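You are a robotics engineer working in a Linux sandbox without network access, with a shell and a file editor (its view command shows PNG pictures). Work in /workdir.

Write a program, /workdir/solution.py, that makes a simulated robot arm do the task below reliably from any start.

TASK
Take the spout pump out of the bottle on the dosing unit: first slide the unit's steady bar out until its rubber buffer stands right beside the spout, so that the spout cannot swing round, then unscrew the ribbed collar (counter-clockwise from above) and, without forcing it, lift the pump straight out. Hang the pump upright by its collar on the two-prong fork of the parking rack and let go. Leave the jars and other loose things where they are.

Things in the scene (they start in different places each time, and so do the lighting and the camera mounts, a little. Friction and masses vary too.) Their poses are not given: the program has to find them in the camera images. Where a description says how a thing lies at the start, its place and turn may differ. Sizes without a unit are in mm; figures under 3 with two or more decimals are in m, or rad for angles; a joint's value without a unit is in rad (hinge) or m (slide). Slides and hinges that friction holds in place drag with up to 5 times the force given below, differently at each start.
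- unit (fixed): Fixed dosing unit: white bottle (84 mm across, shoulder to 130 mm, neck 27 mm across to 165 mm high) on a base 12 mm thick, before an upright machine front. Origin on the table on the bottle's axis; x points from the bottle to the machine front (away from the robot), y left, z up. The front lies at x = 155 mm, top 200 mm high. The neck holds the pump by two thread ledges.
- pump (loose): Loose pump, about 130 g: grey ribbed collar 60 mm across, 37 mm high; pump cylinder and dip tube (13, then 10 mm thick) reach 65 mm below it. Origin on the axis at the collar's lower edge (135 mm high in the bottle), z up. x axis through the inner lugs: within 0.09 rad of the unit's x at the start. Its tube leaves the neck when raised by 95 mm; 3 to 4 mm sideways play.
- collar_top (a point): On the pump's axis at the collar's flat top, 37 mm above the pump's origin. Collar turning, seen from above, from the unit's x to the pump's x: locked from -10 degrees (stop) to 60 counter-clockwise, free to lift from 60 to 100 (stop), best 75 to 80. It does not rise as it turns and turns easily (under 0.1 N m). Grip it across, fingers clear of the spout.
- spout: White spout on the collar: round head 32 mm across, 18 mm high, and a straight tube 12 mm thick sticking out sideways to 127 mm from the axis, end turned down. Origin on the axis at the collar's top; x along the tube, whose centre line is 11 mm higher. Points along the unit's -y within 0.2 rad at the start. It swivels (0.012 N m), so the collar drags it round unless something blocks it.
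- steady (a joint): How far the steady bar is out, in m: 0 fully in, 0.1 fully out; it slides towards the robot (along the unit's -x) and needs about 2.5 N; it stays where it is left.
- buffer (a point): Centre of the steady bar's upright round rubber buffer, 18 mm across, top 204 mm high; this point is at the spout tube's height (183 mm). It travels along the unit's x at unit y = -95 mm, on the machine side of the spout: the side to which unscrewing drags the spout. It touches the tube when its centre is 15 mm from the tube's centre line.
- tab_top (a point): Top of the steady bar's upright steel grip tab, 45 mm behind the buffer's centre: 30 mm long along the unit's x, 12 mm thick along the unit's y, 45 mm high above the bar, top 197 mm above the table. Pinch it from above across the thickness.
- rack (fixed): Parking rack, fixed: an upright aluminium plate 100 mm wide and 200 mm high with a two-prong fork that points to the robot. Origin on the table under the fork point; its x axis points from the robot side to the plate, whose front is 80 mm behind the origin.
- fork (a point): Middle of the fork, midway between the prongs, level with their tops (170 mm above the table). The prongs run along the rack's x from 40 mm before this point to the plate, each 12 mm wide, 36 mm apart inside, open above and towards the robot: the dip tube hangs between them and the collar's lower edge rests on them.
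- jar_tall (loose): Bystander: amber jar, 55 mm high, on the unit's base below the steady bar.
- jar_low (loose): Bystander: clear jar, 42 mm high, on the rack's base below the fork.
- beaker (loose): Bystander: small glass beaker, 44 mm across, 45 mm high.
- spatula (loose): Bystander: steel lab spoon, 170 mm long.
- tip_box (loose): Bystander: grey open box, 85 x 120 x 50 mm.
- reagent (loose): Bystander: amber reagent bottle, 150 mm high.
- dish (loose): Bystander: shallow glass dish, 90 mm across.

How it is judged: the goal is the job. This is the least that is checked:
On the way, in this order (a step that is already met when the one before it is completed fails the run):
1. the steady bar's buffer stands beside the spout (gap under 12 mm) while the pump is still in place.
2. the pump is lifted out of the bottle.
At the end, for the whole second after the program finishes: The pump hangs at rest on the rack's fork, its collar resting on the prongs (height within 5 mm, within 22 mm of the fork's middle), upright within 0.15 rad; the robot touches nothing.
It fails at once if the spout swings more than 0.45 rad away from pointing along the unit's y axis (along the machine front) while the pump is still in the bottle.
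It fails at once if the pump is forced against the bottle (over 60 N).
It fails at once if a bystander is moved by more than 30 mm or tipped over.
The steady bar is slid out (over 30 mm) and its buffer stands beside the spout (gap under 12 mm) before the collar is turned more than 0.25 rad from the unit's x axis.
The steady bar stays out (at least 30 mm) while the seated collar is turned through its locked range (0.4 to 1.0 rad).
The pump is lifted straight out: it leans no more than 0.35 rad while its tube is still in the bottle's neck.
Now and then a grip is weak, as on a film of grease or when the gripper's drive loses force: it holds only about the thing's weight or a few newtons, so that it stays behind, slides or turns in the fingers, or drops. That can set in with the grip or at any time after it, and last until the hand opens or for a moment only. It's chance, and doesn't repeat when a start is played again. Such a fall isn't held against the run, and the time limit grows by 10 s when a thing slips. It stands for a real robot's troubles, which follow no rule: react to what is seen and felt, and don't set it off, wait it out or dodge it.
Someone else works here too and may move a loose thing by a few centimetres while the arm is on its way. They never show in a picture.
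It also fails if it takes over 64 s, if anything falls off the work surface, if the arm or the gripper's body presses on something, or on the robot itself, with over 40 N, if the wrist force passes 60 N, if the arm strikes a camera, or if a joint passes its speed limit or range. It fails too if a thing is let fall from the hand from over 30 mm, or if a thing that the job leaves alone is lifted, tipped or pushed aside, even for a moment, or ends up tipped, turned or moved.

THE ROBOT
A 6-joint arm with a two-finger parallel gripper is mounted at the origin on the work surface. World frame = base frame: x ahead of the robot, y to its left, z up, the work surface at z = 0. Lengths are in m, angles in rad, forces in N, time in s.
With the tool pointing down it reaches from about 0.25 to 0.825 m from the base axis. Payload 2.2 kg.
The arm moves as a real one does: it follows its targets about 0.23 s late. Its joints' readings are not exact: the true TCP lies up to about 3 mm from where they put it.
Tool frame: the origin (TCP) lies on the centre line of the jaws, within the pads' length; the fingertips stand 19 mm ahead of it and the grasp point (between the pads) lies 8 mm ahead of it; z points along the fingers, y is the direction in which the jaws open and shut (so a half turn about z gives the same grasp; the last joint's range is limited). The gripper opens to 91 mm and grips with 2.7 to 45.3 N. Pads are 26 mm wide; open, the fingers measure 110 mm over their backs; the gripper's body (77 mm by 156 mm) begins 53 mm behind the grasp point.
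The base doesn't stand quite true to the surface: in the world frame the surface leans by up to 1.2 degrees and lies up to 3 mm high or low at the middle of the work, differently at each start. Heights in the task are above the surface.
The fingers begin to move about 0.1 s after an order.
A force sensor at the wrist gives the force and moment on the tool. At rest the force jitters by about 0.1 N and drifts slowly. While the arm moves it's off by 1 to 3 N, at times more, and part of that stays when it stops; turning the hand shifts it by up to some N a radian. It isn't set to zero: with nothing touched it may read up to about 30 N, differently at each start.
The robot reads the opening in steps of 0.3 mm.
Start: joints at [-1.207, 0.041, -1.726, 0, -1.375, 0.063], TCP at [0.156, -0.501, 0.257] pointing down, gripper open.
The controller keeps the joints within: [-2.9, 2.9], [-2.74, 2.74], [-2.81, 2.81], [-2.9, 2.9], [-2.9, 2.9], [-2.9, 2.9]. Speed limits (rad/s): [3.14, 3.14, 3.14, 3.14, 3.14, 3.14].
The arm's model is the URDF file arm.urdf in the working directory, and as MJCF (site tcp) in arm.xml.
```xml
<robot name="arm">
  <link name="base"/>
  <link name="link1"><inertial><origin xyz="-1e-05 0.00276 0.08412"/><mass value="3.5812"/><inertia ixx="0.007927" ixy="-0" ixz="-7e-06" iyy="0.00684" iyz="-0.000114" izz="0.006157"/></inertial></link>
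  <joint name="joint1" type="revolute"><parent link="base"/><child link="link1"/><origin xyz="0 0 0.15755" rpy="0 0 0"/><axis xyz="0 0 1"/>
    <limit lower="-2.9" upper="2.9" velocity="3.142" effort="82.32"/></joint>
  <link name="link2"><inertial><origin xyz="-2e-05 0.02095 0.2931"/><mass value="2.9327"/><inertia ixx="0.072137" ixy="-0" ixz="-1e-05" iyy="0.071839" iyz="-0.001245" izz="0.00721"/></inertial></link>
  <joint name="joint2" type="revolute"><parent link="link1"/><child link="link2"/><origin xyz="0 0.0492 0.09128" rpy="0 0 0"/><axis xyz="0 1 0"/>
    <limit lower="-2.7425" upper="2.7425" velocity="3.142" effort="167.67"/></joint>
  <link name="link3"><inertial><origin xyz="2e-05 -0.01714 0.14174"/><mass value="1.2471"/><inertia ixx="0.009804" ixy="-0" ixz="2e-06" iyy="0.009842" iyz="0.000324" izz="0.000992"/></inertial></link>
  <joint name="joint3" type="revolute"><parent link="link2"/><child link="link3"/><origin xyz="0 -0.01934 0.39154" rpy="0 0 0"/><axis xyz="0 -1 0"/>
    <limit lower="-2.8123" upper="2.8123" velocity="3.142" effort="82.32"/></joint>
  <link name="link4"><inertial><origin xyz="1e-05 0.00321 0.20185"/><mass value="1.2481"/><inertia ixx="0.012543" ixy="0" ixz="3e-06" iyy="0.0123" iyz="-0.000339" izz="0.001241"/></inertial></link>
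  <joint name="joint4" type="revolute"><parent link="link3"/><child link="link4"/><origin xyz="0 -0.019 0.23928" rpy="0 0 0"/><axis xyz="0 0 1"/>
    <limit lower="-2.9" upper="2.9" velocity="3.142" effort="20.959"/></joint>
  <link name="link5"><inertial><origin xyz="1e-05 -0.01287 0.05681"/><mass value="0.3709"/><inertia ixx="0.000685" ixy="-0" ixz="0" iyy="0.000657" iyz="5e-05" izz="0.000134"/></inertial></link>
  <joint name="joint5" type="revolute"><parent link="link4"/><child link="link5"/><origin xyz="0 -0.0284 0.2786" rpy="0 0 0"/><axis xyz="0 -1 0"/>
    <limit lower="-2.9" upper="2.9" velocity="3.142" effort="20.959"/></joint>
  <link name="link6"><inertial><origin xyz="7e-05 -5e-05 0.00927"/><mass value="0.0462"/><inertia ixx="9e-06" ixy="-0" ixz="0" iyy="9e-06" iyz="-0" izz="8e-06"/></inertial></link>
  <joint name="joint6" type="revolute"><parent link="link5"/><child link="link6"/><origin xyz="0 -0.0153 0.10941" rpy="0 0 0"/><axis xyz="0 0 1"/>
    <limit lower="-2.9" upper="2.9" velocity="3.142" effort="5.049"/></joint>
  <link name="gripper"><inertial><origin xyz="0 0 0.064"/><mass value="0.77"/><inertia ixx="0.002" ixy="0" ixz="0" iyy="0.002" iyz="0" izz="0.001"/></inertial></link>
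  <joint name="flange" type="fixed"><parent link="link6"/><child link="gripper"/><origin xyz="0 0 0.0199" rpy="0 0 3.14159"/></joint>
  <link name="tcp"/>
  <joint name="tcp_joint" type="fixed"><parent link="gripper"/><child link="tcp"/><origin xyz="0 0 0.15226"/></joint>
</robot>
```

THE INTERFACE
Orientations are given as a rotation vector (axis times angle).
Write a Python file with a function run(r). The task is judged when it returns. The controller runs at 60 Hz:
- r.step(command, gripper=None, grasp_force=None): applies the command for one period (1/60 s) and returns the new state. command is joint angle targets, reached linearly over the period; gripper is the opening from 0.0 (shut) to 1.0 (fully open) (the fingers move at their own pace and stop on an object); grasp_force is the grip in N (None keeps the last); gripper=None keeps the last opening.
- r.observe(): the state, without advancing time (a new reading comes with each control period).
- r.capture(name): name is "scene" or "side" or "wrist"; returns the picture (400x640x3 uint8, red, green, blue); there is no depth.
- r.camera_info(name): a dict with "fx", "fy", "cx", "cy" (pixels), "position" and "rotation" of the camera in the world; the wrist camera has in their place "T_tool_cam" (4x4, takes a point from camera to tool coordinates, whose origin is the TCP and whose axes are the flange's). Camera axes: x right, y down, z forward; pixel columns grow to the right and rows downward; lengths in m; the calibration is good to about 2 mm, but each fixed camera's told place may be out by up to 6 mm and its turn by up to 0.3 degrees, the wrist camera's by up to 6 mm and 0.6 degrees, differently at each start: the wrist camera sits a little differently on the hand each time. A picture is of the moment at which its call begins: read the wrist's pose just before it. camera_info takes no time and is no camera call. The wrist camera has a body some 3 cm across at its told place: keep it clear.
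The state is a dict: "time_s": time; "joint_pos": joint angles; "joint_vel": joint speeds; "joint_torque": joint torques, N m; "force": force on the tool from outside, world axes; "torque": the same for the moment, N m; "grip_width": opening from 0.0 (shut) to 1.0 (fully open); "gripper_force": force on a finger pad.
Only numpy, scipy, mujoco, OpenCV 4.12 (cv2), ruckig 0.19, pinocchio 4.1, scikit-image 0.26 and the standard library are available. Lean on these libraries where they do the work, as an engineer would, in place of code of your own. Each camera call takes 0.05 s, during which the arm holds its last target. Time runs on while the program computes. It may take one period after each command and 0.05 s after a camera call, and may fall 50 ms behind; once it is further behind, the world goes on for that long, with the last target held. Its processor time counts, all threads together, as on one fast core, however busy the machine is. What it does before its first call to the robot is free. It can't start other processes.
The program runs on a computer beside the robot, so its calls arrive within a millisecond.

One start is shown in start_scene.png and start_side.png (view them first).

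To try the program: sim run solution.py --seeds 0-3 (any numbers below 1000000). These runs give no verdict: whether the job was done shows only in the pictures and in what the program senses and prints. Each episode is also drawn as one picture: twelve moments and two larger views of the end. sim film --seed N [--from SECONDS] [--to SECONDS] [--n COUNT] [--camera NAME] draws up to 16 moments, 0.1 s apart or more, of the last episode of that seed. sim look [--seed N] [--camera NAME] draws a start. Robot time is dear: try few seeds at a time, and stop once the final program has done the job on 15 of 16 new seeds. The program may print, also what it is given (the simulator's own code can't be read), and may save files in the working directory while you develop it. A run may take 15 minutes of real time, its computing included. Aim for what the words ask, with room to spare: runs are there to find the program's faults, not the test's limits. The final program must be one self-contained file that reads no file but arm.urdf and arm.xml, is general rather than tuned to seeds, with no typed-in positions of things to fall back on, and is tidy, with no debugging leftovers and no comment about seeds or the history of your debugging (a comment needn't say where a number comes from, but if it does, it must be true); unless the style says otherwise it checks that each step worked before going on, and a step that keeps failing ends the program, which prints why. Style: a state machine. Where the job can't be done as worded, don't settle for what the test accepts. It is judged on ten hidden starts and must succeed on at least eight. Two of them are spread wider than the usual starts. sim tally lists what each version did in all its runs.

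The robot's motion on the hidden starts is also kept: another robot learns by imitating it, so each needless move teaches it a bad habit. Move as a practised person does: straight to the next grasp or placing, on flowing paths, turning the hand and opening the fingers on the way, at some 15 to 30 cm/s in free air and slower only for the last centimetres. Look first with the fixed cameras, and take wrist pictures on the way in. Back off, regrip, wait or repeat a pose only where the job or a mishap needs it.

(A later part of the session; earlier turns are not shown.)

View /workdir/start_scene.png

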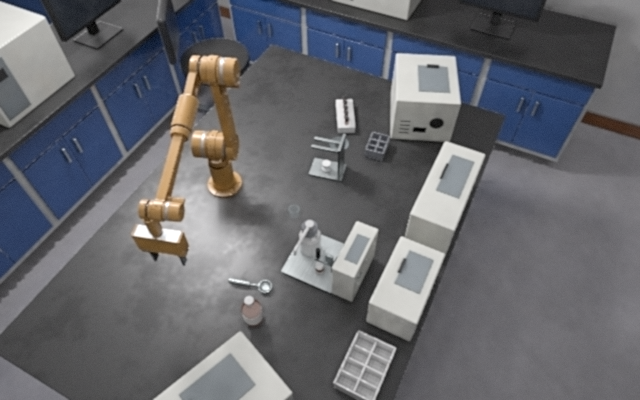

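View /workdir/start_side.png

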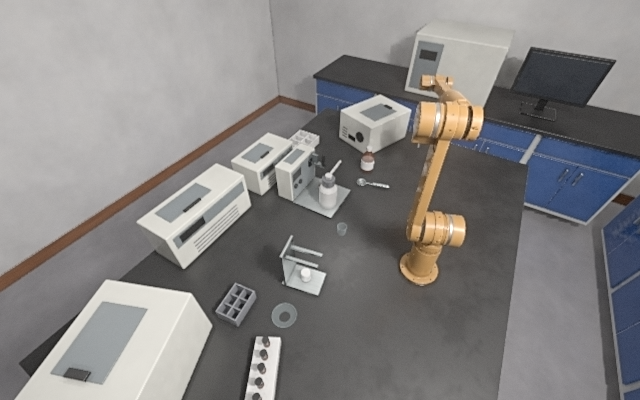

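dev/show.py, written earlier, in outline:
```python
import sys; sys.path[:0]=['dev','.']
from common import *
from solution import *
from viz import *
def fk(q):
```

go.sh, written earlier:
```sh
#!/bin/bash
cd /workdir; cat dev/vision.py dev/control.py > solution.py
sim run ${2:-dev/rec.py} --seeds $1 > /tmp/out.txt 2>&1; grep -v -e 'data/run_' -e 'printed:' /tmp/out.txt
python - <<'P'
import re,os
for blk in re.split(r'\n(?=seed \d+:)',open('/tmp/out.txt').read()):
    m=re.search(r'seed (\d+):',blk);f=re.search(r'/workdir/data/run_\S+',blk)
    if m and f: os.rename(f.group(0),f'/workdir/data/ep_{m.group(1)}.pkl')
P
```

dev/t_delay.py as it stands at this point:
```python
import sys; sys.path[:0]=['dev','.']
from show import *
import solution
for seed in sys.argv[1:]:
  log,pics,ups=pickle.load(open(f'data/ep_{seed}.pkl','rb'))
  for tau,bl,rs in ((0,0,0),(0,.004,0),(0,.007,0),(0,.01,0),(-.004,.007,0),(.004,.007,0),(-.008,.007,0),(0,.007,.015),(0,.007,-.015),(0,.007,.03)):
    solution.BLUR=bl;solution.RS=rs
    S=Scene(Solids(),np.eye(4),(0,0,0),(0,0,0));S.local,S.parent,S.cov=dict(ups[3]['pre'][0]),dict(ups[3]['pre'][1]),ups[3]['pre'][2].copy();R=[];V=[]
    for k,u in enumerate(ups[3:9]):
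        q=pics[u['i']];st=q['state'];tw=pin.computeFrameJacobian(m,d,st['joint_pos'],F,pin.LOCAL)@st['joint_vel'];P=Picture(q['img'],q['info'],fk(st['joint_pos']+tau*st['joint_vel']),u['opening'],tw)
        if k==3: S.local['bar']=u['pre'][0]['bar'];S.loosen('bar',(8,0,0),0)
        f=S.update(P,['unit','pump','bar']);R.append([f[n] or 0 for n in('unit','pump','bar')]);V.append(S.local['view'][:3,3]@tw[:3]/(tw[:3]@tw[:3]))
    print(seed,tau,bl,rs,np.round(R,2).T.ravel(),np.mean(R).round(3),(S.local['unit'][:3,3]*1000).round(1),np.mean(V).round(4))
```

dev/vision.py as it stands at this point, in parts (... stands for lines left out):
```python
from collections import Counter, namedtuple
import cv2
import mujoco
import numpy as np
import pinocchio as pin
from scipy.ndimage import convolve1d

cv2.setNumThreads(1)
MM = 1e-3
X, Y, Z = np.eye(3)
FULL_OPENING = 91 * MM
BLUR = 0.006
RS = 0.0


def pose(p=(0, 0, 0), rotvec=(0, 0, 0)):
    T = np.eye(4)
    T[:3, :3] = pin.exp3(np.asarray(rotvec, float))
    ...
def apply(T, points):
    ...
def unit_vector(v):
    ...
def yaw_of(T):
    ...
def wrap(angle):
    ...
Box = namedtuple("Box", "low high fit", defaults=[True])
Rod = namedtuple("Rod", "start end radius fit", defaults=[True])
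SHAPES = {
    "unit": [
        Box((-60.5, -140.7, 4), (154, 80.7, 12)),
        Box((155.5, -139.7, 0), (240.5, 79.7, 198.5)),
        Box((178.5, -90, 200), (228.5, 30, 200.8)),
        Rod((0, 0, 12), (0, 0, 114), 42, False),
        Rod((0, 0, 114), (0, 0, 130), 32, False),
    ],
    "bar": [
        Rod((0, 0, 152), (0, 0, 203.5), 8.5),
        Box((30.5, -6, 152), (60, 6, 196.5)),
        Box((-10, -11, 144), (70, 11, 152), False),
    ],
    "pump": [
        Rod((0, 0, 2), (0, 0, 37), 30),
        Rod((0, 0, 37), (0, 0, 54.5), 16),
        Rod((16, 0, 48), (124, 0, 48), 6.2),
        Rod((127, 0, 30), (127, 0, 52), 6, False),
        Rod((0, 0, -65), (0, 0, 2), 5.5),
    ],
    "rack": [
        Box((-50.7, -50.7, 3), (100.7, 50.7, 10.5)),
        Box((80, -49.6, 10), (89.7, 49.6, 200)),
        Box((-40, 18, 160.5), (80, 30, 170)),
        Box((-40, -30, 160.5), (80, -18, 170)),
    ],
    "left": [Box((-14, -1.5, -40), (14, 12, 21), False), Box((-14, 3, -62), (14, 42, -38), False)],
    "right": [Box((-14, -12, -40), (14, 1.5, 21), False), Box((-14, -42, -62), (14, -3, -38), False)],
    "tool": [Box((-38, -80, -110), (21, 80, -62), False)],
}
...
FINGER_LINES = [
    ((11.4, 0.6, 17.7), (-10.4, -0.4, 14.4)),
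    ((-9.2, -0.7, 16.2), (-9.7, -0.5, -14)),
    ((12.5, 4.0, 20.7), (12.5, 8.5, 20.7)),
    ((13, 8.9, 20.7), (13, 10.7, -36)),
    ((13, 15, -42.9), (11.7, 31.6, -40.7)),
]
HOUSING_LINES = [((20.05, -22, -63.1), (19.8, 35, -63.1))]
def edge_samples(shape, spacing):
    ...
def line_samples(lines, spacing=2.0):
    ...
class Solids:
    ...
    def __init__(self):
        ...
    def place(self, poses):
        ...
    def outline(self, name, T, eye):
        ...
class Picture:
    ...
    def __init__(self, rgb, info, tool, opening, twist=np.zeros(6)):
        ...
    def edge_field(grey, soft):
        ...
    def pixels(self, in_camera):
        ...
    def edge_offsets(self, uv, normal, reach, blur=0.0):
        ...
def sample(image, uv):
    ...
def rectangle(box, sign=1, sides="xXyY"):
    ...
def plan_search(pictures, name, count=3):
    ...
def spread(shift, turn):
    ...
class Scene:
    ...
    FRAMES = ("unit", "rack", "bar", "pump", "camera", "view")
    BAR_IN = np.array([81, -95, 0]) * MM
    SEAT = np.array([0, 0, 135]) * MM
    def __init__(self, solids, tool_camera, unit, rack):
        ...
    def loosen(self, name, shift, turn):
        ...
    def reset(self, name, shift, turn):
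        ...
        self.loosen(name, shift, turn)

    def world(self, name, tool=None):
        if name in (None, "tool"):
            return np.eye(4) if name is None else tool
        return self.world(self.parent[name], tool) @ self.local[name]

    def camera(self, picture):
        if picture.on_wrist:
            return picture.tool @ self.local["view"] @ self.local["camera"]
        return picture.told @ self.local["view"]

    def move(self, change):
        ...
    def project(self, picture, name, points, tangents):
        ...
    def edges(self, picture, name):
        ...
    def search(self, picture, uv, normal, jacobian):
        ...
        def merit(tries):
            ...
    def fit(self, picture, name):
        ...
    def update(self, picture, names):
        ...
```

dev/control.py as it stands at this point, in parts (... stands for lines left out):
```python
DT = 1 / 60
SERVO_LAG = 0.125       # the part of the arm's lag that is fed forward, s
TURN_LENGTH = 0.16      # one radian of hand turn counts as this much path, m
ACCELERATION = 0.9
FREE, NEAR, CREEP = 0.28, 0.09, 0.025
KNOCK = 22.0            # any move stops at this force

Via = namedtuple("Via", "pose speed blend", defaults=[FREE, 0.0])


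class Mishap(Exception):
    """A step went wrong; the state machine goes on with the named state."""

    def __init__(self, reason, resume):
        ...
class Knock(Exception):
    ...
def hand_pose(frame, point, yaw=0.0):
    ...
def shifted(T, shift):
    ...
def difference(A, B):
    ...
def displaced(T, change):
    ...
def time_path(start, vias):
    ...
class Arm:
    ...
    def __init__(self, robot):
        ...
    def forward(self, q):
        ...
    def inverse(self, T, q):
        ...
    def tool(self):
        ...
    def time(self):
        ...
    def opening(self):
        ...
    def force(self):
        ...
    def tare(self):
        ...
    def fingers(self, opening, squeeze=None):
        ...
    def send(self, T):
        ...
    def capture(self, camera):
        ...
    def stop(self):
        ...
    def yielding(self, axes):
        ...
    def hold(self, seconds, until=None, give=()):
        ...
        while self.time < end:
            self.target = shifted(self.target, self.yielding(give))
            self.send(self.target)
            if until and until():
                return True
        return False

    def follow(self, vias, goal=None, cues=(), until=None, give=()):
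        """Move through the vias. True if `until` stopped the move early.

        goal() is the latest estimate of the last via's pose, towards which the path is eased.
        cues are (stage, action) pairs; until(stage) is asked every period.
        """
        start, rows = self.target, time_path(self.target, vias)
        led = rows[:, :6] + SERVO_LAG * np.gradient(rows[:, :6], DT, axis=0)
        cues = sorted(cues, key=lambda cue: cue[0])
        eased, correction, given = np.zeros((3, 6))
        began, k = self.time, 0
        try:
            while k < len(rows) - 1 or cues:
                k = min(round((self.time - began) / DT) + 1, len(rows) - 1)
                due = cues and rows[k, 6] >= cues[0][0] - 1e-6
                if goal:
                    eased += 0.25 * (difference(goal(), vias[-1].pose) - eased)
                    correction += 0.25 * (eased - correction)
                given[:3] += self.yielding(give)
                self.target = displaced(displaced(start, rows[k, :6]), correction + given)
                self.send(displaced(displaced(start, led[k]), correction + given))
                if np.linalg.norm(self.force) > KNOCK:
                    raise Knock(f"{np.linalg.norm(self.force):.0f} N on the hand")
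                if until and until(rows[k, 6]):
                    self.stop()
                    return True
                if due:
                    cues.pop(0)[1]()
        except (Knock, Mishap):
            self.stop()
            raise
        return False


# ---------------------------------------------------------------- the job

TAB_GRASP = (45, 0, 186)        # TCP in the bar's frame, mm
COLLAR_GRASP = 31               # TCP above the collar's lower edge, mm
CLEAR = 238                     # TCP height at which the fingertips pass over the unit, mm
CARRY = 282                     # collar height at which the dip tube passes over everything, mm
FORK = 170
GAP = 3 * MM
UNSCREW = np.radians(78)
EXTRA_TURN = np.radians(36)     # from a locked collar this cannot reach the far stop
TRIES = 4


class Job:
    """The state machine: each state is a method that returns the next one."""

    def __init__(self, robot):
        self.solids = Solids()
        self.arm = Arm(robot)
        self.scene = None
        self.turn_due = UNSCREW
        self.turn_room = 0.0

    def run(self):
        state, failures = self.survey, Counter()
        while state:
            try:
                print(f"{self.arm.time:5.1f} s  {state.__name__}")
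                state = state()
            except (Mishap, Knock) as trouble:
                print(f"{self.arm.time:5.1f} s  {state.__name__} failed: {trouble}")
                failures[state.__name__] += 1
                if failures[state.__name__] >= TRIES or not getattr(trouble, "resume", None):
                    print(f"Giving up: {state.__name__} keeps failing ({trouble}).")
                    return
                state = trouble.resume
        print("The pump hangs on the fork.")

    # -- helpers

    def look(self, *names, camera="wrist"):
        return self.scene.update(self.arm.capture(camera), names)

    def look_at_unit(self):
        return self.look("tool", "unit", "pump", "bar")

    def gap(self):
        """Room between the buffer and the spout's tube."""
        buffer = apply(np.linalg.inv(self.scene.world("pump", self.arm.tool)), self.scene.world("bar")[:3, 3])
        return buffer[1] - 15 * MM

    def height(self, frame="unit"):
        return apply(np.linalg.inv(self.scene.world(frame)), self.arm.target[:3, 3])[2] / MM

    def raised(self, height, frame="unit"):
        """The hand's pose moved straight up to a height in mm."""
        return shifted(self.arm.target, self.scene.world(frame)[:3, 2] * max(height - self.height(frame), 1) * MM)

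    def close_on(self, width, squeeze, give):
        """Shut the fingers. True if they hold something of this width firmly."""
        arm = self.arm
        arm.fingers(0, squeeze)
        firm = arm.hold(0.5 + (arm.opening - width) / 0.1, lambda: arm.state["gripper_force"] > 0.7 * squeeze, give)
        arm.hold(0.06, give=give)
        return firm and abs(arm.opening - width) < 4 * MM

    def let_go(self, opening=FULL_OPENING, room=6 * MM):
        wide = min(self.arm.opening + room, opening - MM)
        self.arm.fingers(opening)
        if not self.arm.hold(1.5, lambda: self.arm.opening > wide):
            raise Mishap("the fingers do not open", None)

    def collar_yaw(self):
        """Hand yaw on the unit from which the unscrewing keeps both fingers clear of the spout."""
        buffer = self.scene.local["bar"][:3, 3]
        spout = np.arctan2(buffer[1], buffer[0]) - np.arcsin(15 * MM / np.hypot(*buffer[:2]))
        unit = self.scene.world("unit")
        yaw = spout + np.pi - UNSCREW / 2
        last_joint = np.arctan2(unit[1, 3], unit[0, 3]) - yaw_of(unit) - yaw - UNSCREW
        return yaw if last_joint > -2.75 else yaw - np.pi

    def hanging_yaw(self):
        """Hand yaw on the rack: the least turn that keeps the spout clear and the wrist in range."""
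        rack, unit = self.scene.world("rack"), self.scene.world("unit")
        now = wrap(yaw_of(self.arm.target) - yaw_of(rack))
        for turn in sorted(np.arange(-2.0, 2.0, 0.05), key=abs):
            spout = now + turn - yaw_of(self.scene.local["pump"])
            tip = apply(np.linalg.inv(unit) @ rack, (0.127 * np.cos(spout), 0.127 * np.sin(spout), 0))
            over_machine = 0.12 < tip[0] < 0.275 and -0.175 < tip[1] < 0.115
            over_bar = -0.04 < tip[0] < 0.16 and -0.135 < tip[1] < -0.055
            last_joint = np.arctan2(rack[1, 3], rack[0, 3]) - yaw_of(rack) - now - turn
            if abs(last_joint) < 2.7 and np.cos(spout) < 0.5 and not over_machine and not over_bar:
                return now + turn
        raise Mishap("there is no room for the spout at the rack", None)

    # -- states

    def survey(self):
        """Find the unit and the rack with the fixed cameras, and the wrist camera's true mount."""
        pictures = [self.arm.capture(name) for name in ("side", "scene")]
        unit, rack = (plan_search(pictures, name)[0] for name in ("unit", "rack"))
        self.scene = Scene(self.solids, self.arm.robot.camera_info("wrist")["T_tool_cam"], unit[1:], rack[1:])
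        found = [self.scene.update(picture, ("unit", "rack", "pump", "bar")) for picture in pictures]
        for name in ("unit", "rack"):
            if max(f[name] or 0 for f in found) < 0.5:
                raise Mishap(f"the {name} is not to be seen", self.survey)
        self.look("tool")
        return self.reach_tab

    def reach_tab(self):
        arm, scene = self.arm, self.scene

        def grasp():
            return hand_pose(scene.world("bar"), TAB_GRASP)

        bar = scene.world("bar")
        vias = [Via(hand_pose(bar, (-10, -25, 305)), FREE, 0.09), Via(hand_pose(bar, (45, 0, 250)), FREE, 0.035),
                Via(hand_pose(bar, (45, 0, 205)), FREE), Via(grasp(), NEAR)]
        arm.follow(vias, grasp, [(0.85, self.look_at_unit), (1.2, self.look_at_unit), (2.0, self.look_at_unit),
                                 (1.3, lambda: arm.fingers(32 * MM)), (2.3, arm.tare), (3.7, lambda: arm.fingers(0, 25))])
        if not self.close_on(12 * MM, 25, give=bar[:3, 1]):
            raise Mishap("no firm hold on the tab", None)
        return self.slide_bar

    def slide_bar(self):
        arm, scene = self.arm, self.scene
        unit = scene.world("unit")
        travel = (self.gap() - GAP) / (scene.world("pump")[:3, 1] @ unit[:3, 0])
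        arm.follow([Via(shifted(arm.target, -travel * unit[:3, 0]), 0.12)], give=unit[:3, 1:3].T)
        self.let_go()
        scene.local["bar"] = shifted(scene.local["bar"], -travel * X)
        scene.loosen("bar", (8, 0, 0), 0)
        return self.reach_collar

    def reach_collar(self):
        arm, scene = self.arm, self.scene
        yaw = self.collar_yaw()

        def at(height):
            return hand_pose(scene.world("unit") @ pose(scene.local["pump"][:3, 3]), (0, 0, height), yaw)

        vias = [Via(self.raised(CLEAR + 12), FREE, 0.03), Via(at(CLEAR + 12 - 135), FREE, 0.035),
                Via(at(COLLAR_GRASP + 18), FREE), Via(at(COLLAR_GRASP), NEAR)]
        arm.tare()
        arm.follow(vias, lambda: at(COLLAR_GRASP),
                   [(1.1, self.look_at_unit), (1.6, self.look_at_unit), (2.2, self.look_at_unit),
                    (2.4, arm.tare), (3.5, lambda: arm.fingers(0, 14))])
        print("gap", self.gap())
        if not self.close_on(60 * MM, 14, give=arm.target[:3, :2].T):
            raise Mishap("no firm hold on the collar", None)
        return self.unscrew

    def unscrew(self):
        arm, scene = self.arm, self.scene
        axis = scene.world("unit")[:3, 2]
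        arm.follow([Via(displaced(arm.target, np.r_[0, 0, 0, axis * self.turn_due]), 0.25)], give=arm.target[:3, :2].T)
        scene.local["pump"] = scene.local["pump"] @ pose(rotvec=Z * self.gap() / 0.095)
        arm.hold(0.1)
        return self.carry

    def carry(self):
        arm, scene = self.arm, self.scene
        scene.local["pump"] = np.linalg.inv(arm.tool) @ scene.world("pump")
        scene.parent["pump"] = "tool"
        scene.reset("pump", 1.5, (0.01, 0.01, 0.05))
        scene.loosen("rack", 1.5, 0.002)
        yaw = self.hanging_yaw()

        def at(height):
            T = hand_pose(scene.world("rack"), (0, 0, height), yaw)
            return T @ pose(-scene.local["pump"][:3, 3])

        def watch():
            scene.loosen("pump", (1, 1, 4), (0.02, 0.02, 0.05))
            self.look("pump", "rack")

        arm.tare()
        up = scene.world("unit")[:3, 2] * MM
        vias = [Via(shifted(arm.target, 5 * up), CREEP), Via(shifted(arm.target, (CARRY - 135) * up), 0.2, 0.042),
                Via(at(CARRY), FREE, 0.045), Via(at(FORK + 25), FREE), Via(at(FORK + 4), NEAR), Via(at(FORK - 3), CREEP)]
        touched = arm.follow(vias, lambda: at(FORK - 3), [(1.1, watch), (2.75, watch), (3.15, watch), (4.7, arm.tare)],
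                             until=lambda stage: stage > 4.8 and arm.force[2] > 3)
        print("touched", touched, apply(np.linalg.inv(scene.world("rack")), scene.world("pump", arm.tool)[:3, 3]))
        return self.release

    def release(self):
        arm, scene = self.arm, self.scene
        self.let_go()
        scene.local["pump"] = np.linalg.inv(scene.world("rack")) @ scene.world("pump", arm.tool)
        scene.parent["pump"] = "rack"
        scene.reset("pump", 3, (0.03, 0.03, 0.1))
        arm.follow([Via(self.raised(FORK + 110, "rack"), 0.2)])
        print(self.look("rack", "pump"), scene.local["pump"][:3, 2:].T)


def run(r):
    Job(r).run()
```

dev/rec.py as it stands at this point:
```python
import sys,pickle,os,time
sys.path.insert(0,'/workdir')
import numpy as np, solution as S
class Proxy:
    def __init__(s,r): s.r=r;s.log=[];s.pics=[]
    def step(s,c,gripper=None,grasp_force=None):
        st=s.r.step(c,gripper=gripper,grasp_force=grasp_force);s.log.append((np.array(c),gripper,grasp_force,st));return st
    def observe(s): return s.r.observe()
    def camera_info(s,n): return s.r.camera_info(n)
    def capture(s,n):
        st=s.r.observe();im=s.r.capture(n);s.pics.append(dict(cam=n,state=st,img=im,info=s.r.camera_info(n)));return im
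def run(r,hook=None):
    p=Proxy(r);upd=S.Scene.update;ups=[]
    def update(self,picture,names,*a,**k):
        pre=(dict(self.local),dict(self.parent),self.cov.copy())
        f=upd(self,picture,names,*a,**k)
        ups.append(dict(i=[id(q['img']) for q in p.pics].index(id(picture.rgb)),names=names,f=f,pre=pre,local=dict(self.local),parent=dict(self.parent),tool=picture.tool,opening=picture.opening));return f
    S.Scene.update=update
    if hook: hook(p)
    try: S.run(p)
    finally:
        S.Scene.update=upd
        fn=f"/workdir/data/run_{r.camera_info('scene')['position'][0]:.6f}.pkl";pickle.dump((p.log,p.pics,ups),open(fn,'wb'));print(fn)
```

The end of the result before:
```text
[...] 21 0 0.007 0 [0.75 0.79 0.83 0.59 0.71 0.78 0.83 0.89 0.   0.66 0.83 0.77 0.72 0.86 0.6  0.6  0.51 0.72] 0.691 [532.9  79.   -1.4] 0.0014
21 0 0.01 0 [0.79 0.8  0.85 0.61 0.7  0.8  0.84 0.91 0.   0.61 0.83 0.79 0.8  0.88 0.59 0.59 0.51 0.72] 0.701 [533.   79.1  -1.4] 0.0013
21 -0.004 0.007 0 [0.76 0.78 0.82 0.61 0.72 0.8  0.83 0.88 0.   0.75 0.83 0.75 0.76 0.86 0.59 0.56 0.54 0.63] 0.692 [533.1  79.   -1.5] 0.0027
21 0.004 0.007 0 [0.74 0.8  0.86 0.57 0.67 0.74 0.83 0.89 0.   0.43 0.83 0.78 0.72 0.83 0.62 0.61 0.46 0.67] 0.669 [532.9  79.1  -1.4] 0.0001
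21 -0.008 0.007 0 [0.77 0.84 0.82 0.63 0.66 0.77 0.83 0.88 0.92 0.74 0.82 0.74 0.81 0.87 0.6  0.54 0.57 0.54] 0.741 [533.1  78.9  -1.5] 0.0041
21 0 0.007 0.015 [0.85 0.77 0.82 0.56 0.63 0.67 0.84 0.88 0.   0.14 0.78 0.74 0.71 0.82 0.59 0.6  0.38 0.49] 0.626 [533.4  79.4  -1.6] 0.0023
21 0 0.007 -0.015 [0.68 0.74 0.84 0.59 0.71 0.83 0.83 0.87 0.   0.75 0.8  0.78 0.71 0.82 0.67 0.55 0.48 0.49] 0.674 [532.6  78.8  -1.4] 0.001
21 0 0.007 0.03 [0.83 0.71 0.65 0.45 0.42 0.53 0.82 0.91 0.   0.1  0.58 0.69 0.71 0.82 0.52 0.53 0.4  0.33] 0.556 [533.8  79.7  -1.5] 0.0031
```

```bash
cd /workdir; sed -i '/offset -= RS/d; /^RS = /d; s/^BLUR = 0.006/BLUR = 0.01/' dev/vision.py; cat > dev/t_tab.py <<'E'
import sys; sys.path[:0]=['dev','.']
from show import *
for seed in sys.argv[1:]:
    log,pics,ups=pickle.load(open(f'data/ep_{seed}.pkl','rb'))
    U=np.linalg.inv(ups[5]['local']['unit']);g=lambda k:np.array([l[3][k] for l in log]);gf=g('gripper_force');k=np.argmax(gf>1);f=g('force');f=f-f[k-20:k-10].mean(0)
    print(seed,'final est of tab y',apply(U@ups[8]['local']['unit'],[.125,-.095,.186])*1000)
    for i in list(range(k-12,k+12,3))+list(range(k+12,k+75,8)):
        print(round(log[i][3]['time_s'],2),(U@fk(log[i][0]))[:3,3]*1000,(U@fk(log[i][3]['joint_pos']))[:3,3]*1000,(U[:3,:3]@f[i]).round(1),round(log[i][3]['grip_width']*91,1),round(gf[i],1))
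E
python dev/t_tab.py 19 20 21
```

```text
19 final est of tab y [124.5688 -95.4018 186.1125]
2.76 [126.6879 -95.0073 183.6208] [127.2253 -94.8119 195.7634] [ 0.1  0.7 -0.2] 34.4 0.0
2.81 [126.7006 -95.001  185.5011] [126.9672 -94.7164 191.5205] [-0.4 -0.  -0.3] 31.5 0.0
2.86 [126.7039 -94.9997 185.9826] [126.7153 -94.6258 188.7402] [-0.7 -0.  -0.2] 27.2 0.0
2.91 [126.704  -94.9996 185.9993] [126.6718 -94.5938 187.3984] [-0.7  0.   0.2] 22.0 0.0
2.96 [126.704  -94.9996 185.9993] [126.8044 -94.6163 186.9571] [-0.5  0.5 -0. ] 16.4 2.1
3.01 [126.7035 -95.1052 185.9998] [126.8041 -96.8182 186.9465] [-1.1 -8.4  0.3] 11.8 24.7
3.06 [126.7025 -95.2958 186.0005] [126.7975 -96.8276 186.9391] [-1.6 -9.1  0.4] 11.8 25.0
3.11 [126.2671 -95.4564 186.0007] [126.7961 -96.834  186.9448] [-1.3 -7.4  0.3] 11.8 25.0
3.16 [123.521  -95.6046 185.9991] [126.7958 -96.8346 186.9411] [-1.5 -8.   0.4] 11.8 25.0
3.29 [102.3419 -95.9828 186.0773] [126.5594 -96.8453 186.8905] [ 3.9 -6.4  8.3] 11.8 25.0
3.42 [ 85.7061 -96.2947 186.4267] [115.6873 -96.7782 186.8207] [ 3.  -6.2  8.3] 11.8 25.0
3.56 [ 69.7063 -96.5668 186.7317] [ 99.626  -96.6956 186.7238] [ 3.2 -4.9  6.3] 11.8 25.0
3.69 [ 57.8777 -96.7445 186.9267] [ 83.4412 -96.6073 186.6276] [ 3.  -4.7  4.9] 11.8 25.0
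3.83 [ 63.4005 -96.9029 187.0201] [ 69.9518 -96.5333 186.5425] [ 2.  -4.   3.3] 11.8 25.0
3.96 [ 63.9062 -96.9565 187.0272] [ 66.2783 -96.5128 186.5201] [ 2.1 -4.   4. ] 11.8 25.0
4.09 [ 63.9061 -96.9565 187.1747] [ 64.7721 -95.1598 184.676 ] [-0.6 -0.1  0.3] 20.3 0.0
20 final est of tab y [125.7033 -95.3    186.0235]
2.67 [129.8121 -95.0024 184.4311] [131.9642 -94.8609 193.594 ] [0.2 0.1 0.3] 33.8 0.0
2.73 [129.8159 -94.9999 185.7898] [131.4854 -94.5387 189.9928] [ 0.1 -0.1  0.2] 30.2 0.0
2.77 [129.8165 -94.9997 185.9996] [131.1327 -94.3036 187.8811] [ 0.1  0.5 -0.2] 25.2 0.0
2.83 [129.8165 -94.9997 185.9996] [130.9959 -94.2136 187.0204] [0.3 0.2 0.1] 20.0 0.0
2.88 [129.8165 -94.9997 185.9996] [131.0008 -95.0285 186.8643] [ 0.6 -9.4 -1.9] 14.8 4.6
2.92 [129.8163 -95.062  185.9998] [130.9507 -96.4063 186.8585] [ 0.4 -5.3 -3.4] 11.8 25.0
2.98 [129.8161 -95.1053 185.9999] [130.9477 -96.4242 186.8494] [ 1.3 -3.1 -1.8] 11.8 25.0
3.02 [128.8305 -95.1301 185.9916] [130.9469 -96.4208 186.8499] [ 1.2 -3.1 -1.6] 11.8 25.0
3.08 [124.8636 -95.1482 185.9852] [130.9467 -96.4171 186.8481] [ 1.9 -3.8 -0.2] 11.8 25.0
3.21 [103.0786 -95.2382 186.1146] [128.6523 -96.4055 186.7662] [ 3.7 -4.1  9.5] 11.8 25.0
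3.34 [ 86.8226 -95.2974 186.5179] [116.2226 -96.3395 186.7057] [ 4.  -2.5  8.4] 11.8 25.0
3.48 [ 70.8228 -95.3048 186.8425] [100.1704 -96.2512 186.6445] [ 3.7 -3.2  7.2] 11.8 25.0
3.61 [ 54.823  -95.3219 187.0603] [ 84.0093 -96.1677 186.5672] [ 3.9 -2.8  6.1] 11.8 25.0
3.74 [ 43.9455 -95.3299 187.2097] [ 67.936  -96.0737 186.4976] [ 4.1 -2.2  5.5] 11.8 25.0
3.88 [ 49.5888 -95.3527 187.3038] [ 54.397  -95.9898 186.4413] [ 2.8 -3.7  3.5] 11.8 25.0
4.01 [ 49.94   -95.374  187.3074] [ 50.3397 -95.9665 186.4276] [ 3.  -4.   2.3] 11.8 25.0
21 final est of tab y [125.5176 -95.3167 186.1096]
3.55 [125.3178 -94.9937 184.3832] [125.2509 -93.9055 193.7563] [-0.   0.3 -0. ] 33.1 0.0
3.6 [125.3195 -94.9986 185.7739] [125.04   -93.9604 190.0828] [ 0.3 -0.2  0.1] 30.2 0.0
3.65 [125.3199 -94.9996 185.9995] [124.9005 -94.0157 187.9009] [-0.2 -0.3  0.1] 25.2 0.0
3.7 [125.3199 -94.9996 185.9995] [124.9649 -94.0395 186.9913] [ 0.2 -0.1  0.3] 20.0 0.0
3.75 [125.3199 -94.9996 185.9995] [125.1282 -94.2025 186.7851] [ 0.4 -2.9 -0.7] 14.8 4.9
3.8 [125.3195 -95.038  185.9994] [125.1369 -95.5096 186.7384] [-3.6 -5.2  2.7] 11.8 25.0
3.85 [125.3192 -95.0766 185.9993] [125.1403 -95.5356 186.7383] [-3.5 -1.5  3.6] 11.8 25.0
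3.9 [124.3397 -95.0864 186.0041] [125.1348 -95.5252 186.7256] [-3.5 -2.1  3.8] 11.8 25.0
3.95 [120.3663 -95.0895 186.0121] [125.139  -95.5326 186.734 ] [-3.5 -2.   3.5] 11.8 25.0
4.08 [ 98.5718 -95.0907 186.2926] [125.0349 -95.5563 186.7091] [ 8.9 -0.   8.8] 11.8 24.9
4.22 [ 82.3216 -95.0902 186.6787] [113.811  -95.5803 186.6807] [8.7 2.8 7.6] 11.8 25.0
4.35 [ 66.3379 -95.0888 186.9345] [ 97.6573 -95.5743 186.6723] [7.9 3.3 6. ] 11.8 25.0
4.48 [ 60.8964 -95.0838 187.0886] [ 81.5872 -95.5591 186.6474] [8.3 2.8 3.9] 11.8 25.0
4.62 [ 65.6077 -95.0836 187.1528] [ 70.9199 -95.5583 186.6382] [7.  2.7 3.4] 11.8 25.0
4.75 [ 65.6481 -95.0836 187.1528] [ 68.766  -95.8082 186.1039] [-0.3 -0.6  0.2] 13.1 0.0
4.88 [ 65.6473 -95.0837 189.0352] [ 66.8754 -95.8852 184.0695] [ 0.4 -0.2  0.2] 25.6 0.0
```

```bash
cd /workdir; python - <<'E'
s=open('dev/control.py').read()
s=s.replace('''Via = namedtuple("Via", "pose speed blend", defaults=[FREE, 0.0])''','''# A leg of a move. cues are (share of the leg, action) pairs; until() ends the move on this leg.
Via = namedtuple("Via", "pose speed blend cues until", defaults=[FREE, 0.0, (), None])''')
a=s.index('    def follow(');b=s.index('        eased, correction, given')
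s=s[:a]+'''    def follow(self, vias, goal=None, give=(), guard=None):
        """Move through the vias. True if a via's `until` ended the move.

        goal() is the latest estimate of the last via's pose, towards which the path is eased.
        guard() is called every period and may raise a Mishap.
        """
        start, rows = self.target, time_path(self.target, vias)
        led = rows[:, :6] + SERVO_LAG * np.gradient(rows[:, :6], DT, axis=0)
        cues = sorted(((i + share, action) for i, via in enumerate(vias) for share, action in via.cues),
                      key=lambda cue: cue[0])
'''+s[b:]
s=s.replace('''                due = cues and rows[k, 6] >= cues[0][0] - 1e-6
''','').replace('''                if until and until(rows[k, 6]):
                    self.stop()
                    return True
                if due:
''','''                if guard:
                    guard()
                until = vias[min(int(rows[k, 6]), len(vias) - 1)].until
                if until and until():
                    self.stop()
                    return True
                if cues and rows[k, 6] >= cues[0][0] - 1e-6:
''')
a=s.index('# ---------------------------------------------------------------- the job')
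s=s[:a]+'''# ---------------------------------------------------------------- the job

TAB_GRASP = (45, 0, 186)        # TCP in the bar's frame, mm
COLLAR_GRASP = 30               # TCP above the collar's lower edge, mm
SEAT, FORK = 135, 170           # the collar's lower edge in the bottle and on the fork, mm
CLEAR = 250                     # TCP height at which the fingertips pass over the unit, mm
CARRY = 282                     # collar height at which the dip tube passes over everything, mm
GAP, WIDEST_GAP = 2.5 * MM, 8 * MM
TAB_SQUEEZE, COLLAR_SQUEEZE = 25.0, 14.0
ARM_STIFFNESS = 4000.0          # N/m
UNSCREW = np.radians(78)
EXTRA_TURN = np.radians(36)     # from a locked collar this cannot reach the far stop
TRIES = 5


class Job:
    """The state machine: each state is a method that returns the next one."""

    def __init__(self, robot):
        self.solids = Solids()
        self.arm = Arm(robot)
        self.scene = None
        self.turn_due = UNSCREW     # how far the collar is to be turned before the next lift
        self.turn_room = 0.0        # how far this grip can turn before a finger nears the spout

    def run(self):
        state, failures = self.survey, Counter()
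        while state:
            print(f"{self.arm.time:5.1f} s  {state.__name__}")
            try:
                state = state()
            except (Mishap, Knock) as trouble:
                print(f"{self.arm.time:5.1f} s  {state.__name__} failed: {trouble}")
                failures[state] += 1
                resume = trouble.resume if isinstance(trouble, Mishap) else self.after_knock(state)
                if failures[state] >= TRIES or not resume:
                    print(f"Giving up in {state.__name__}: {trouble}.")
                    return
                state = resume
        print("The pump hangs on the fork.")

    def after_knock(self, state):
        return {self.reach_tab: self.reach_tab, self.slide_bar: self.reach_tab,
                self.reach_collar: self.reach_collar, self.unscrew: self.reach_collar}.get(state)

    # -- looking

    def look(self, *names, camera="wrist"):
        return self.scene.update(self.arm.capture(camera), names)

    def look_at_unit(self):
        self.scene.loosen("unit", 0.5, 0.001)
        self.scene.loosen("bar", (1.5, 0, 0), 0)
        self.scene.loosen("pump", 0.3, (0, 0, 0.015))
        return self.look("unit", "pump", "bar")

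    def pump_in(self, frame):
        return np.linalg.inv(self.scene.world(frame)) @ self.scene.world("pump", self.arm.tool)

    def gap(self):
        """Room between the buffer and the spout's tube."""
        return np.linalg.inv(self.pump_in("bar"))[1, 3] - 15 * MM

    # -- moving

    def rise(self, height, frame="unit", cues=()):
        """The leg straight up to a height in mm, or none if the hand is that high."""
        F = self.scene.world(frame)
        short = height * MM - apply(np.linalg.inv(F), self.arm.target[:3, 3])[2]
        return [Via(shifted(self.arm.target, F[:3, 2] * short), FREE, 0.03, cues)] if short > 10 * MM else []

    def close_on(self, width, squeeze, give):
        """Shut the fingers. True if they hold something of this width firmly."""
        arm = self.arm
        arm.fingers(0, squeeze)
        firm = arm.hold(0.5 + (arm.opening - width) / 0.1, lambda: arm.state["gripper_force"] > 0.7 * squeeze, give)
        arm.hold(0.05, give=give)
        return firm and abs(arm.opening - width) < 4 * MM

    def let_go(self, opening=FULL_OPENING, room=6 * MM):
        """Open the fingers, and wait only until they have given this much room."""
        wide = min(self.arm.opening + room, opening - 2 * MM)
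        self.arm.fingers(opening)
        if self.arm.opening < wide and not self.arm.hold(1.5, lambda: self.arm.opening > wide):
            raise Mishap("the fingers do not open", None)

    def collar_yaw(self):
        """Hand yaw on the unit from which the unscrewing keeps both fingers clear of the spout."""
        unit = self.scene.world("unit")
        yaw = yaw_of(self.pump_in("unit")) + np.clip(self.gap(), 0, GAP) / 0.095 + np.pi - UNSCREW / 2
        last_joint = np.arctan2(unit[1, 3], unit[0, 3]) - yaw_of(unit) - yaw - UNSCREW
        return yaw if last_joint > -2.78 else yaw - np.pi

    def hanging_yaw(self):
        """Hand yaw on the rack: the least turn that keeps the spout clear and the wrist in range."""
        rack, unit = self.scene.world("rack"), self.scene.world("unit")
        azimuth = np.arctan2(rack[1, 3], rack[0, 3])
        now = self.arm.joints[0] - self.arm.joints[5] - yaw_of(rack)
        for turn in sorted(np.arange(-2.5, 2.5, 0.05), key=abs):
            spout = now + turn - yaw_of(self.scene.local["pump"])
            tip = apply(np.linalg.inv(unit) @ rack, (0.127 * np.cos(spout), 0.127 * np.sin(spout), 0))
            over_machine = 0.12 < tip[0] < 0.275 and -0.175 < tip[1] < 0.115
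            over_bar = -0.04 < tip[0] < 0.16 and -0.135 < tip[1] < -0.055
            last_joint = azimuth - yaw_of(rack) - now - turn
            if abs(last_joint) < 2.7 and np.cos(spout) < 0.5 and not over_machine and not over_bar:
                return now + turn
        raise Mishap("there is no room for the spout at the rack", None)

    # -- states

    def survey(self):
        """Find the unit and the rack with the fixed cameras, and the wrist camera's true mount."""
        pictures = [self.arm.capture(name) for name in ("side", "scene")]
        unit, rack = (plan_search(pictures, name)[0] for name in ("unit", "rack"))
        self.scene = Scene(self.solids, self.arm.robot.camera_info("wrist")["T_tool_cam"], unit[1:], rack[1:])
        found = [self.scene.update(picture, ("unit", "rack", "pump")) for picture in pictures]
        for name in ("unit", "rack"):
            if max(f[name] or 0 for f in found) < 0.5:
                raise Mishap(f"the {name} is not to be seen", self.survey)
        self.look("tool")
        return self.reach_tab

    def reach_tab(self):
        """Go down over the steady bar's tab and pinch it."""
        arm, scene = self.arm, self.scene
        bar, look = scene.world("bar"), self.look_at_unit
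        self.let_go(max(arm.opening, 34 * MM))
        vias = self.rise(CLEAR - 10)
        if np.linalg.norm(arm.target[:2, 3] - bar[:2, 3]) > 0.18:
            vias.append(Via(hand_pose(bar, (-10, -20, 305)), FREE, 0.09, [(0.5, lambda: self.look("tool")), (0.9, look)]))
        vias += [Via(hand_pose(bar, (45, 0, CLEAR)), FREE, 0.035, [(0.3, lambda: arm.fingers(34 * MM)), (0.35, look)]),
                 Via(hand_pose(bar, (45, 0, 205)), FREE, 0, [(0.15, look), (0.3, arm.tare)]),
                 Via(hand_pose(bar, TAB_GRASP), NEAR, 0, [(0.7, lambda: arm.fingers(0, TAB_SQUEEZE))])]
        arm.follow(vias, lambda: hand_pose(scene.world("bar"), TAB_GRASP))
        if not self.close_on(12 * MM, TAB_SQUEEZE, give=bar[:3, 1]):
            raise Mishap("no firm hold on the tab", self.reach_tab)
        return self.slide_bar

    def slide_bar(self):
        """Pull the bar out until the buffer is beside the spout."""
        arm, scene = self.arm, self.scene
        unit, start = scene.world("unit"), arm.tool
        along = unit[:3, 0]
        travel = (self.gap() - GAP) / (scene.world("pump")[:3, 1] @ along)
        end = shifted(arm.target, along * (along @ (start - arm.target)[:3, 3] - travel))
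        try:
            arm.follow([Via(end, 0.13)], lambda: shifted(end, -along * (along @ arm.force) / ARM_STIFFNESS),
                       give=unit[:3, 1:3].T)
            self.let_go()
        finally:
            scene.local["bar"] = shifted(scene.local["bar"], X * (along @ (arm.tool - start)[:3, 3]))
        return self.reach_collar

    def reach_collar(self):
        """Go over to the collar, checking the buffer on the way, and grip it."""
        arm, scene = self.arm, self.scene
        yaw, sightings = self.collar_yaw(), []

        def at(height):
            return hand_pose(scene.world("unit") @ pose(scene.local["pump"][:3, 3]), (0, 0, height), yaw)

        def look_afresh():
            scene.reset("bar", (11, 0, 0), 0)
            sightings.append((self.look_at_unit()["bar"] or 0, scene.local["bar"]))
            scene.local["bar"] = max(sightings, key=lambda sighting: sighting[0])[1]

        def check_buffer():
            print("   bar", [(round(f, 2), round(T[0, 3] / MM, 1)) for f, T in sightings], "gap", round(self.gap() / MM, 1))
            if max(found for found, _ in sightings) < 0.35:
                raise Mishap("the steady bar is not to be seen", self.reach_collar)
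            if self.gap() > WIDEST_GAP:
                raise Mishap(f"the buffer is {self.gap() / MM:.0f} mm short of the spout", self.reach_tab)

        self.let_go()
        arm.tare()
        vias = self.rise(CLEAR) + [
            Via(at(CLEAR - SEAT), FREE, 0.035, [(0.08, look_afresh), (0.45, look_afresh), (0.5, check_buffer)]),
            Via(at(COLLAR_GRASP + 18), FREE, 0, [(0.3, self.look_at_unit), (0.4, arm.tare)]),
            Via(at(COLLAR_GRASP), NEAR, 0, [(0.6, lambda: arm.fingers(0, COLLAR_SQUEEZE))])]
        arm.follow(vias, lambda: at(COLLAR_GRASP))
        return self.grip_collar

    def regrip(self):
        """Open round the seated collar and turn the hand back for a new grip."""
        arm, scene = self.arm, self.scene
        self.let_go(room=FULL_OPENING)
        arm.tare()
        yaw = self.collar_yaw()

        def grasp():
            return hand_pose(scene.world("unit") @ pose(scene.local["pump"][:3, 3]), (0, 0, COLLAR_GRASP), yaw)

        arm.follow([Via(grasp(), 0.25, 0, [(0.02, self.look_at_unit)])], grasp)
        return self.grip_collar

    def grip_collar(self):
        if not self.close_on(60 * MM, COLLAR_SQUEEZE, give=self.arm.target[:3, :2].T):
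            raise Mishap("no firm hold on the collar", self.regrip)
        self.turn_room = UNSCREW
        return self.unscrew if self.turn_due else self.carry

    def unscrew(self):
        """Turn the collar counter-clockwise; the spout comes to rest against the buffer."""
        arm, scene = self.arm, self.scene
        turn, self.turn_due = self.turn_due, 0.0
        self.turn_room -= turn
        scene.local["pump"] = scene.local["pump"] @ pose(rotvec=Z * self.gap() / 0.095)
        end = displaced(arm.target, np.r_[0, 0, 0, scene.world("unit")[:3, 2] * turn])
        arm.follow([Via(end, 0.25)], give=arm.target[:3, :2].T)
        return self.carry

    def carry(self):
        """Lift the pump straight out, take it across and set it down on the fork."""
        arm, scene = self.arm, self.scene
        seated = arm.target
        scene.reparent("pump", "tool", arm.tool)
        scene.reset("pump", 1.5, (0.01, 0.01, 0.05))
        scene.loosen("rack", 1.5, 0.002)
        yaw, depth = self.hanging_yaw(), scene.local["pump"][2, 3]

        def at(height):
            return hand_pose(scene.world("rack"), (0, 0, height), yaw) @ pose(-scene.local["pump"][:3, 3])

        def in_neck():
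            return self.pump_in("unit")[2, 3] < (SEAT + 90) * MM and np.hypot(*self.pump_in("unit")[:2, 3]) < 8 * MM

        def watch():
            scene.loosen("pump", (1, 1, 7), (0.02, 0.02, 0.05))
            found = self.look("pump", "rack")
            slid = scene.local["pump"][2, 3] - depth
            print("   held", found, round(slid / MM, 1), np.round(scene.local["pump"][:3, 2], 2))
            if in_neck() and slid > 8 * MM:
                raise Mishap("the pump slides in the fingers", self.reseat)

        def guard():
            if abs(arm.opening - 60 * MM) > 6 * MM:
                raise Mishap("the pump has left the fingers", None)
            if in_neck() and arm.force[2] < -8:
                self.turn_due = EXTRA_TURN
                raise Mishap("the collar is still locked", self.reseat)

        arm.tare()
        up = scene.world("unit")[:3, 2] * MM
        vias = [Via(shifted(seated, 5 * up), CREEP),
                Via(shifted(seated, (CARRY - SEAT) * up), 0.2, 0.042, [(0.2, watch)]),
                Via(at(CARRY), FREE, 0.045, [(0.8, watch)]),
                Via(at(FORK + 25), FREE, 0, [(0.25, watch)]),
                Via(at(FORK + 6), NEAR, 0, [(0.7, arm.tare)]),
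                Via(at(FORK - 8), CREEP, 0, (), lambda: arm.force[2] > 3)]
        touched = arm.follow(vias, lambda: at(FORK - 8), guard=guard)
        print("   touched", touched, np.round(self.pump_in("rack")[:3, 3] / MM, 1))
        return self.release

    def reseat(self):
        """Lower the pump back into the bottle."""
        arm, scene = self.arm, self.scene
        drop = max(self.pump_in("unit")[2, 3] - SEAT * MM, 0) + MM
        down = -scene.world("unit")[:3, 2]
        arm.follow([Via(shifted(arm.target, down * drop), 0.06, 0, (), lambda: arm.force[2] > 4)])
        scene.reparent("pump", "unit", arm.tool)
        scene.local["pump"] = pose(scene.SEAT, Z * yaw_of(scene.local["pump"]))
        scene.reset("pump", 1, (0.005, 0.005, 0.05))
        return self.unscrew if 0 < self.turn_due <= self.turn_room else self.regrip

    def release(self):
        """Let go, rise clear and check that the pump hangs on the fork."""
        arm, scene = self.arm, self.scene
        self.let_go()
        scene.reparent("pump", "rack", arm.tool)
        scene.reset("pump", 3, (0.03, 0.03, 0.1))
        arm.follow(self.rise(FORK + 105, "rack"))
        found = self.look("rack", "pump")
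        print("   hung", found, np.round(scene.local["pump"][:3, 3] / MM, 1), np.round(scene.local["pump"][:3, 2], 2))


def run(r):
    Job(r).run()
'''
open('dev/control.py','w').write(s)
s=open('dev/vision.py').read()
s=s.replace('''    def camera(self, picture):''','''    def reparent(self, name, parent, tool):
        self.local[name] = np.linalg.inv(self.world(parent, tool)) @ self.world(name, tool)
        self.parent[name] = parent

    def camera(self, picture):''')
open('dev/vision.py','w').write(s)
s=open('dev/rec.py').read()
s=s.replace("opening=picture.opening)","opening=picture.opening,twist=picture.twist)")
open('dev/rec.py','w').write(s)
E
dev/go.sh 0-7
```

```text
seed 0: ran (13.91 s, 0.07 s of it while the program computed)
  peaks (forces smoothed over 0.04 s; joint_speed as a share of its limit): {'wrist_N': 11.69, 'joint_speed': 0.5}
      0.0 s  survey
      0.2 s  reach_tab
      4.1 s  slide_bar
      5.1 s  reach_collar
       bar [(0.6, np.float64(12.5)), (0.57, np.float64(13.4))] gap 2.4
      6.9 s  grip_collar
      7.2 s  unscrew
      8.5 s  carry
       held {'pump': 0.6681553204153371, 'rack': None} -0.6 [ 0.01  0.   -1.  ]
       held {'pump': 0.6128819776259647, 'rack': 0.8626742264534741} -0.4 [ 0.  0. -1.]
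       held {'pump': 0.6492191921768664, 'rack': 0.7736948745903586} -0.7 [ 0.  0. -1.]
       touched True [ 1.000e-01 -8.000e-01  1.704e+02]
     11.6 s  release
       hung {'rack': 0.8140788741175319, 'pump': 0.7474292702515597} [  0.3  -0.5 170. ] [-0. -0.  1.]
    The pump hangs on the fork.
seed 1: ran (14.64 s, 0.06 s of it while the program computed)
  peaks (forces smoothed over 0.04 s; joint_speed as a share of its limit): {'wrist_N': 15.24, 'joint_speed': 0.56}
      0.0 s  survey
      0.2 s  reach_tab
      3.0 s  slide_bar
      4.0 s  reach_collar
       bar [(0.6, np.float64(20.2)), (0.69, np.float64(20.8))] gap 3.3
      6.5 s  grip_collar
      6.8 s  unscrew
      8.1 s  carry
       held {'pump': 0.6157855575070786, 'rack': None} 0.6 [-0.02  0.01 -1.  ]
       held {'pump': 0.6666266496697315, 'rack': 0.763197580265132} 0.6 [-0.03  0.01 -1.  ]
       held {'pump': 0.632450040919745, 'rack': 0.7619958860406596} 0.5 [-0.02  0.01 -1.  ]
       touched True [-1.000e-01  9.000e-01  1.696e+02]
     12.4 s  release
       hung {'rack': 0.7264286629219376, 'pump': 0.7029695274696122} [ -1.2   0.7 169.3] [-0.01  0.01  1.  ]
    The pump hangs on the fork.
seed 2: ran (14.08 s, 0.08 s of it while the program computed)
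  peaks (forces smoothed over 0.04 s; joint_speed as a share of its limit): {'wrist_N': 13.26, 'joint_speed': 0.5}
      0.0 s  survey
      0.2 s  reach_tab
      4.0 s  slide_bar
      4.9 s  reach_collar
       bar [(0.49, np.float64(22.7)), (0.65, np.float64(23.5))] gap 7.8
      6.8 s  grip_collar
      7.1 s  unscrew
      8.4 s  carry
       held {'pump': 0.705936129478277, 'rack': None} 0.4 [-0.01  0.   -1.  ]
       held {'pump': 0.5619564935654281, 'rack': 0.7610229770746568} 0.1 [-0.01  0.   -1.  ]
       held {'pump': 0.6335338321032908, 'rack': 0.8609288617710934} -0.1 [-0.01 -0.   -1.  ]
       touched True [  0.6  -1.  169.3]
     11.8 s  release
       hung {'rack': 0.7881404906122131, 'pump': 0.7465847957573911} [  0.3  -1.4 169.8] [0. 0. 1.]
    The pump hangs on the fork.
seed 3: ran (19.37 s, 0.07 s of it while the program computed)
  peaks (forces smoothed over 0.04 s; joint_speed as a share of its limit): {'wrist_N': 13.64, 'joint_speed': 0.5}
      0.0 s  survey
      0.2 s  reach_tab
      3.2 s  slide_bar
      4.2 s  reach_collar
       bar [(0.66, np.float64(17.9)), (0.51, np.float64(18.3))] gap 3.5
      6.0 s  grip_collar
      6.3 s  unscrew
      7.6 s  carry
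      8.1 s  carry failed: the collar is still locked
      8.1 s  reseat
      8.4 s  regrip
     10.1 s  grip_collar
     10.6 s  unscrew
     11.4 s  carry
     11.7 s  carry failed: the collar is still locked
     11.7 s  reseat
     11.9 s  unscrew
     12.7 s  carry
     13.0 s  carry failed: the collar is still locked
     13.0 s  reseat
     13.3 s  regrip
     14.9 s  grip_collar
     15.4 s  unscrew
     16.2 s  carry
     16.6 s  carry failed: the collar is still locked
     16.6 s  reseat
     16.8 s  unscrew
     17.6 s  carry
     18.1 s  carry failed: the collar is still locked
    Giving up in carry: the collar is still locked.
seed 4: ran (18.67 s, 0.1 s of it while the program computed)
  peaks (forces smoothed over 0.04 s; joint_speed as a share of its limit): {'wrist_N': 13.33, 'joint_speed': 0.5}
      0.0 s  survey
      0.2 s  reach_tab
      4.2 s  slide_bar
      5.1 s  reach_collar
       bar [(0.66, np.float64(22.5)), (0.65, np.float64(24.3))] gap 3.1
      7.0 s  grip_collar
      7.3 s  unscrew
      8.6 s  carry
      9.1 s  carry failed: the collar is still locked
      9.1 s  reseat
      9.4 s  regrip
     11.1 s  grip_collar
     11.6 s  unscrew
     12.4 s  carry
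       held {'pump': 0.7150720857805544, 'rack': None} 0.7 [ 0.01  0.01 -1.  ]
       held {'pump': 0.700703017761751, 'rack': 0.8017121646387149} 0.3 [ 0.01  0.01 -1.  ]
       held {'pump': 0.7623011682388847, 'rack': 0.7033745441998409} -0.1 [ 0.01  0.01 -1.  ]
       touched True [  0.3  -0.8 173.2]
     16.4 s  release
       hung {'rack': 0.6850624213551779, 'pump': 0.6983286699655397} [  1.   -1.7 171.8] [0.01 0.01 1.  ]
    The pump hangs on the fork.
seed 5: ran (19.27 s, 0.07 s of it while the program computed)
  peaks (forces smoothed over 0.04 s; joint_speed as a share of its limit): {'wrist_N': 18.35, 'joint_speed': 0.5}
      0.0 s  survey
      0.2 s  reach_tab
      3.2 s  slide_bar
      4.2 s  reach_collar
       bar [(0.66, np.float64(27.1)), (0.6, np.float64(26.7))] gap 5.2
      6.0 s  grip_collar
      6.3 s  unscrew
      7.6 s  carry
      8.1 s  carry failed: the collar is still locked
      8.1 s  reseat
      8.4 s  regrip
     10.1 s  grip_collar
     10.6 s  unscrew
     11.4 s  carry
     11.7 s  carry failed: the collar is still locked
     11.7 s  reseat
     11.9 s  unscrew
     12.7 s  carry
     13.1 s  carry failed: the collar is still locked
     13.1 s  reseat
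     13.3 s  regrip
     14.9 s  grip_collar
     15.4 s  unscrew
     16.3 s  carry
     16.5 s  carry failed: the collar is still locked
     16.5 s  reseat
     16.8 s  unscrew
     17.6 s  carry
     18.0 s  carry failed: the collar is still locked
    Giving up in carry: the collar is still locked.
seed 6: ran (18.67 s, 0.05 s of it while the program computed)
  peaks (forces smoothed over 0.04 s; joint_speed as a share of its limit): {'wrist_N': 14.83, 'joint_speed': 0.5}
      0.0 s  survey
      0.2 s  reach_tab
      4.3 s  slide_bar
      5.3 s  reach_collar
       bar [(0.7, np.float64(19.5)), (0.72, np.float64(21.1))] gap 4.7
      7.2 s  grip_collar
      7.5 s  unscrew
      8.8 s  carry
      9.3 s  carry failed: the collar is still locked
      9.3 s  reseat
      9.7 s  regrip
     11.3 s  grip_collar
     11.8 s  unscrew
     12.7 s  carry
       held {'pump': 0.6058502335515416, 'rack': None} 0.3 [-0.01  0.   -1.  ]
       held {'pump': 0.6824834764754839, 'rack': 0.6825916083662973} -0.4 [-0.02 -0.   -1.  ]
       held {'pump': 0.6653731914092722, 'rack': 0.731718965626734} -0.9 [-0.02 -0.01 -1.  ]
       touched True [-1.00e-01 -8.00e-01  1.72e+02]
     16.4 s  release
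       hung {'rack': 0.6855170467884538, 'pump': 0.6821502827305986} [-1.000e-01 -9.000e-01  1.704e+02] [ 0.   -0.02  1.  ]
    The pump hangs on the fork.
seed 7: ran (19.57 s, 0.07 s of it while the program computed)
  peaks (forces smoothed over 0.04 s; joint_speed as a share of its limit): {'wrist_N': 16.21, 'joint_speed': 0.5}
      0.0 s  survey
      0.2 s  reach_tab
      3.4 s  slide_bar
      4.4 s  reach_collar
       bar [(0.57, np.float64(11.4)), (0.39, np.float64(12.0))] gap 3.2
      6.2 s  grip_collar
      6.5 s  unscrew
      7.8 s  carry
      8.3 s  carry failed: the collar is still locked
      8.3 s  reseat
      8.6 s  regrip
     10.3 s  grip_collar
     10.8 s  unscrew
     11.6 s  carry
     11.9 s  carry failed: the collar is still locked
     11.9 s  reseat
     12.1 s  unscrew
     12.9 s  carry
     13.3 s  carry failed: the collar is still locked
     13.3 s  reseat
     13.5 s  regrip
     15.2 s  grip_collar
     15.7 s  unscrew
     16.5 s  carry
     16.8 s  carry failed: the collar is still locked
     16.8 s  reseat
     17.0 s  unscrew
     17.9 s  carry
     18.3 s  carry failed: the collar is still locked
    Giving up in carry: the collar is still locked.
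seed 0 drawn, picture: /workdir/pics/film_39_0.png
seed 1 drawn, picture: /workdir/pics/film_39_1.png
seed 2 drawn, picture: /workdir/pics/film_39_2.png
seed 3 drawn, picture: /workdir/pics/film_39_3.png
seed 4 drawn, picture: /workdir/pics/film_39_4.png
seed 5 drawn, picture: /workdir/pics/film_39_5.png
seed 6 drawn, picture: /workdir/pics/film_39_6.png
seed 7 drawn, picture: /workdir/pics/film_39_7.png
8 run
```

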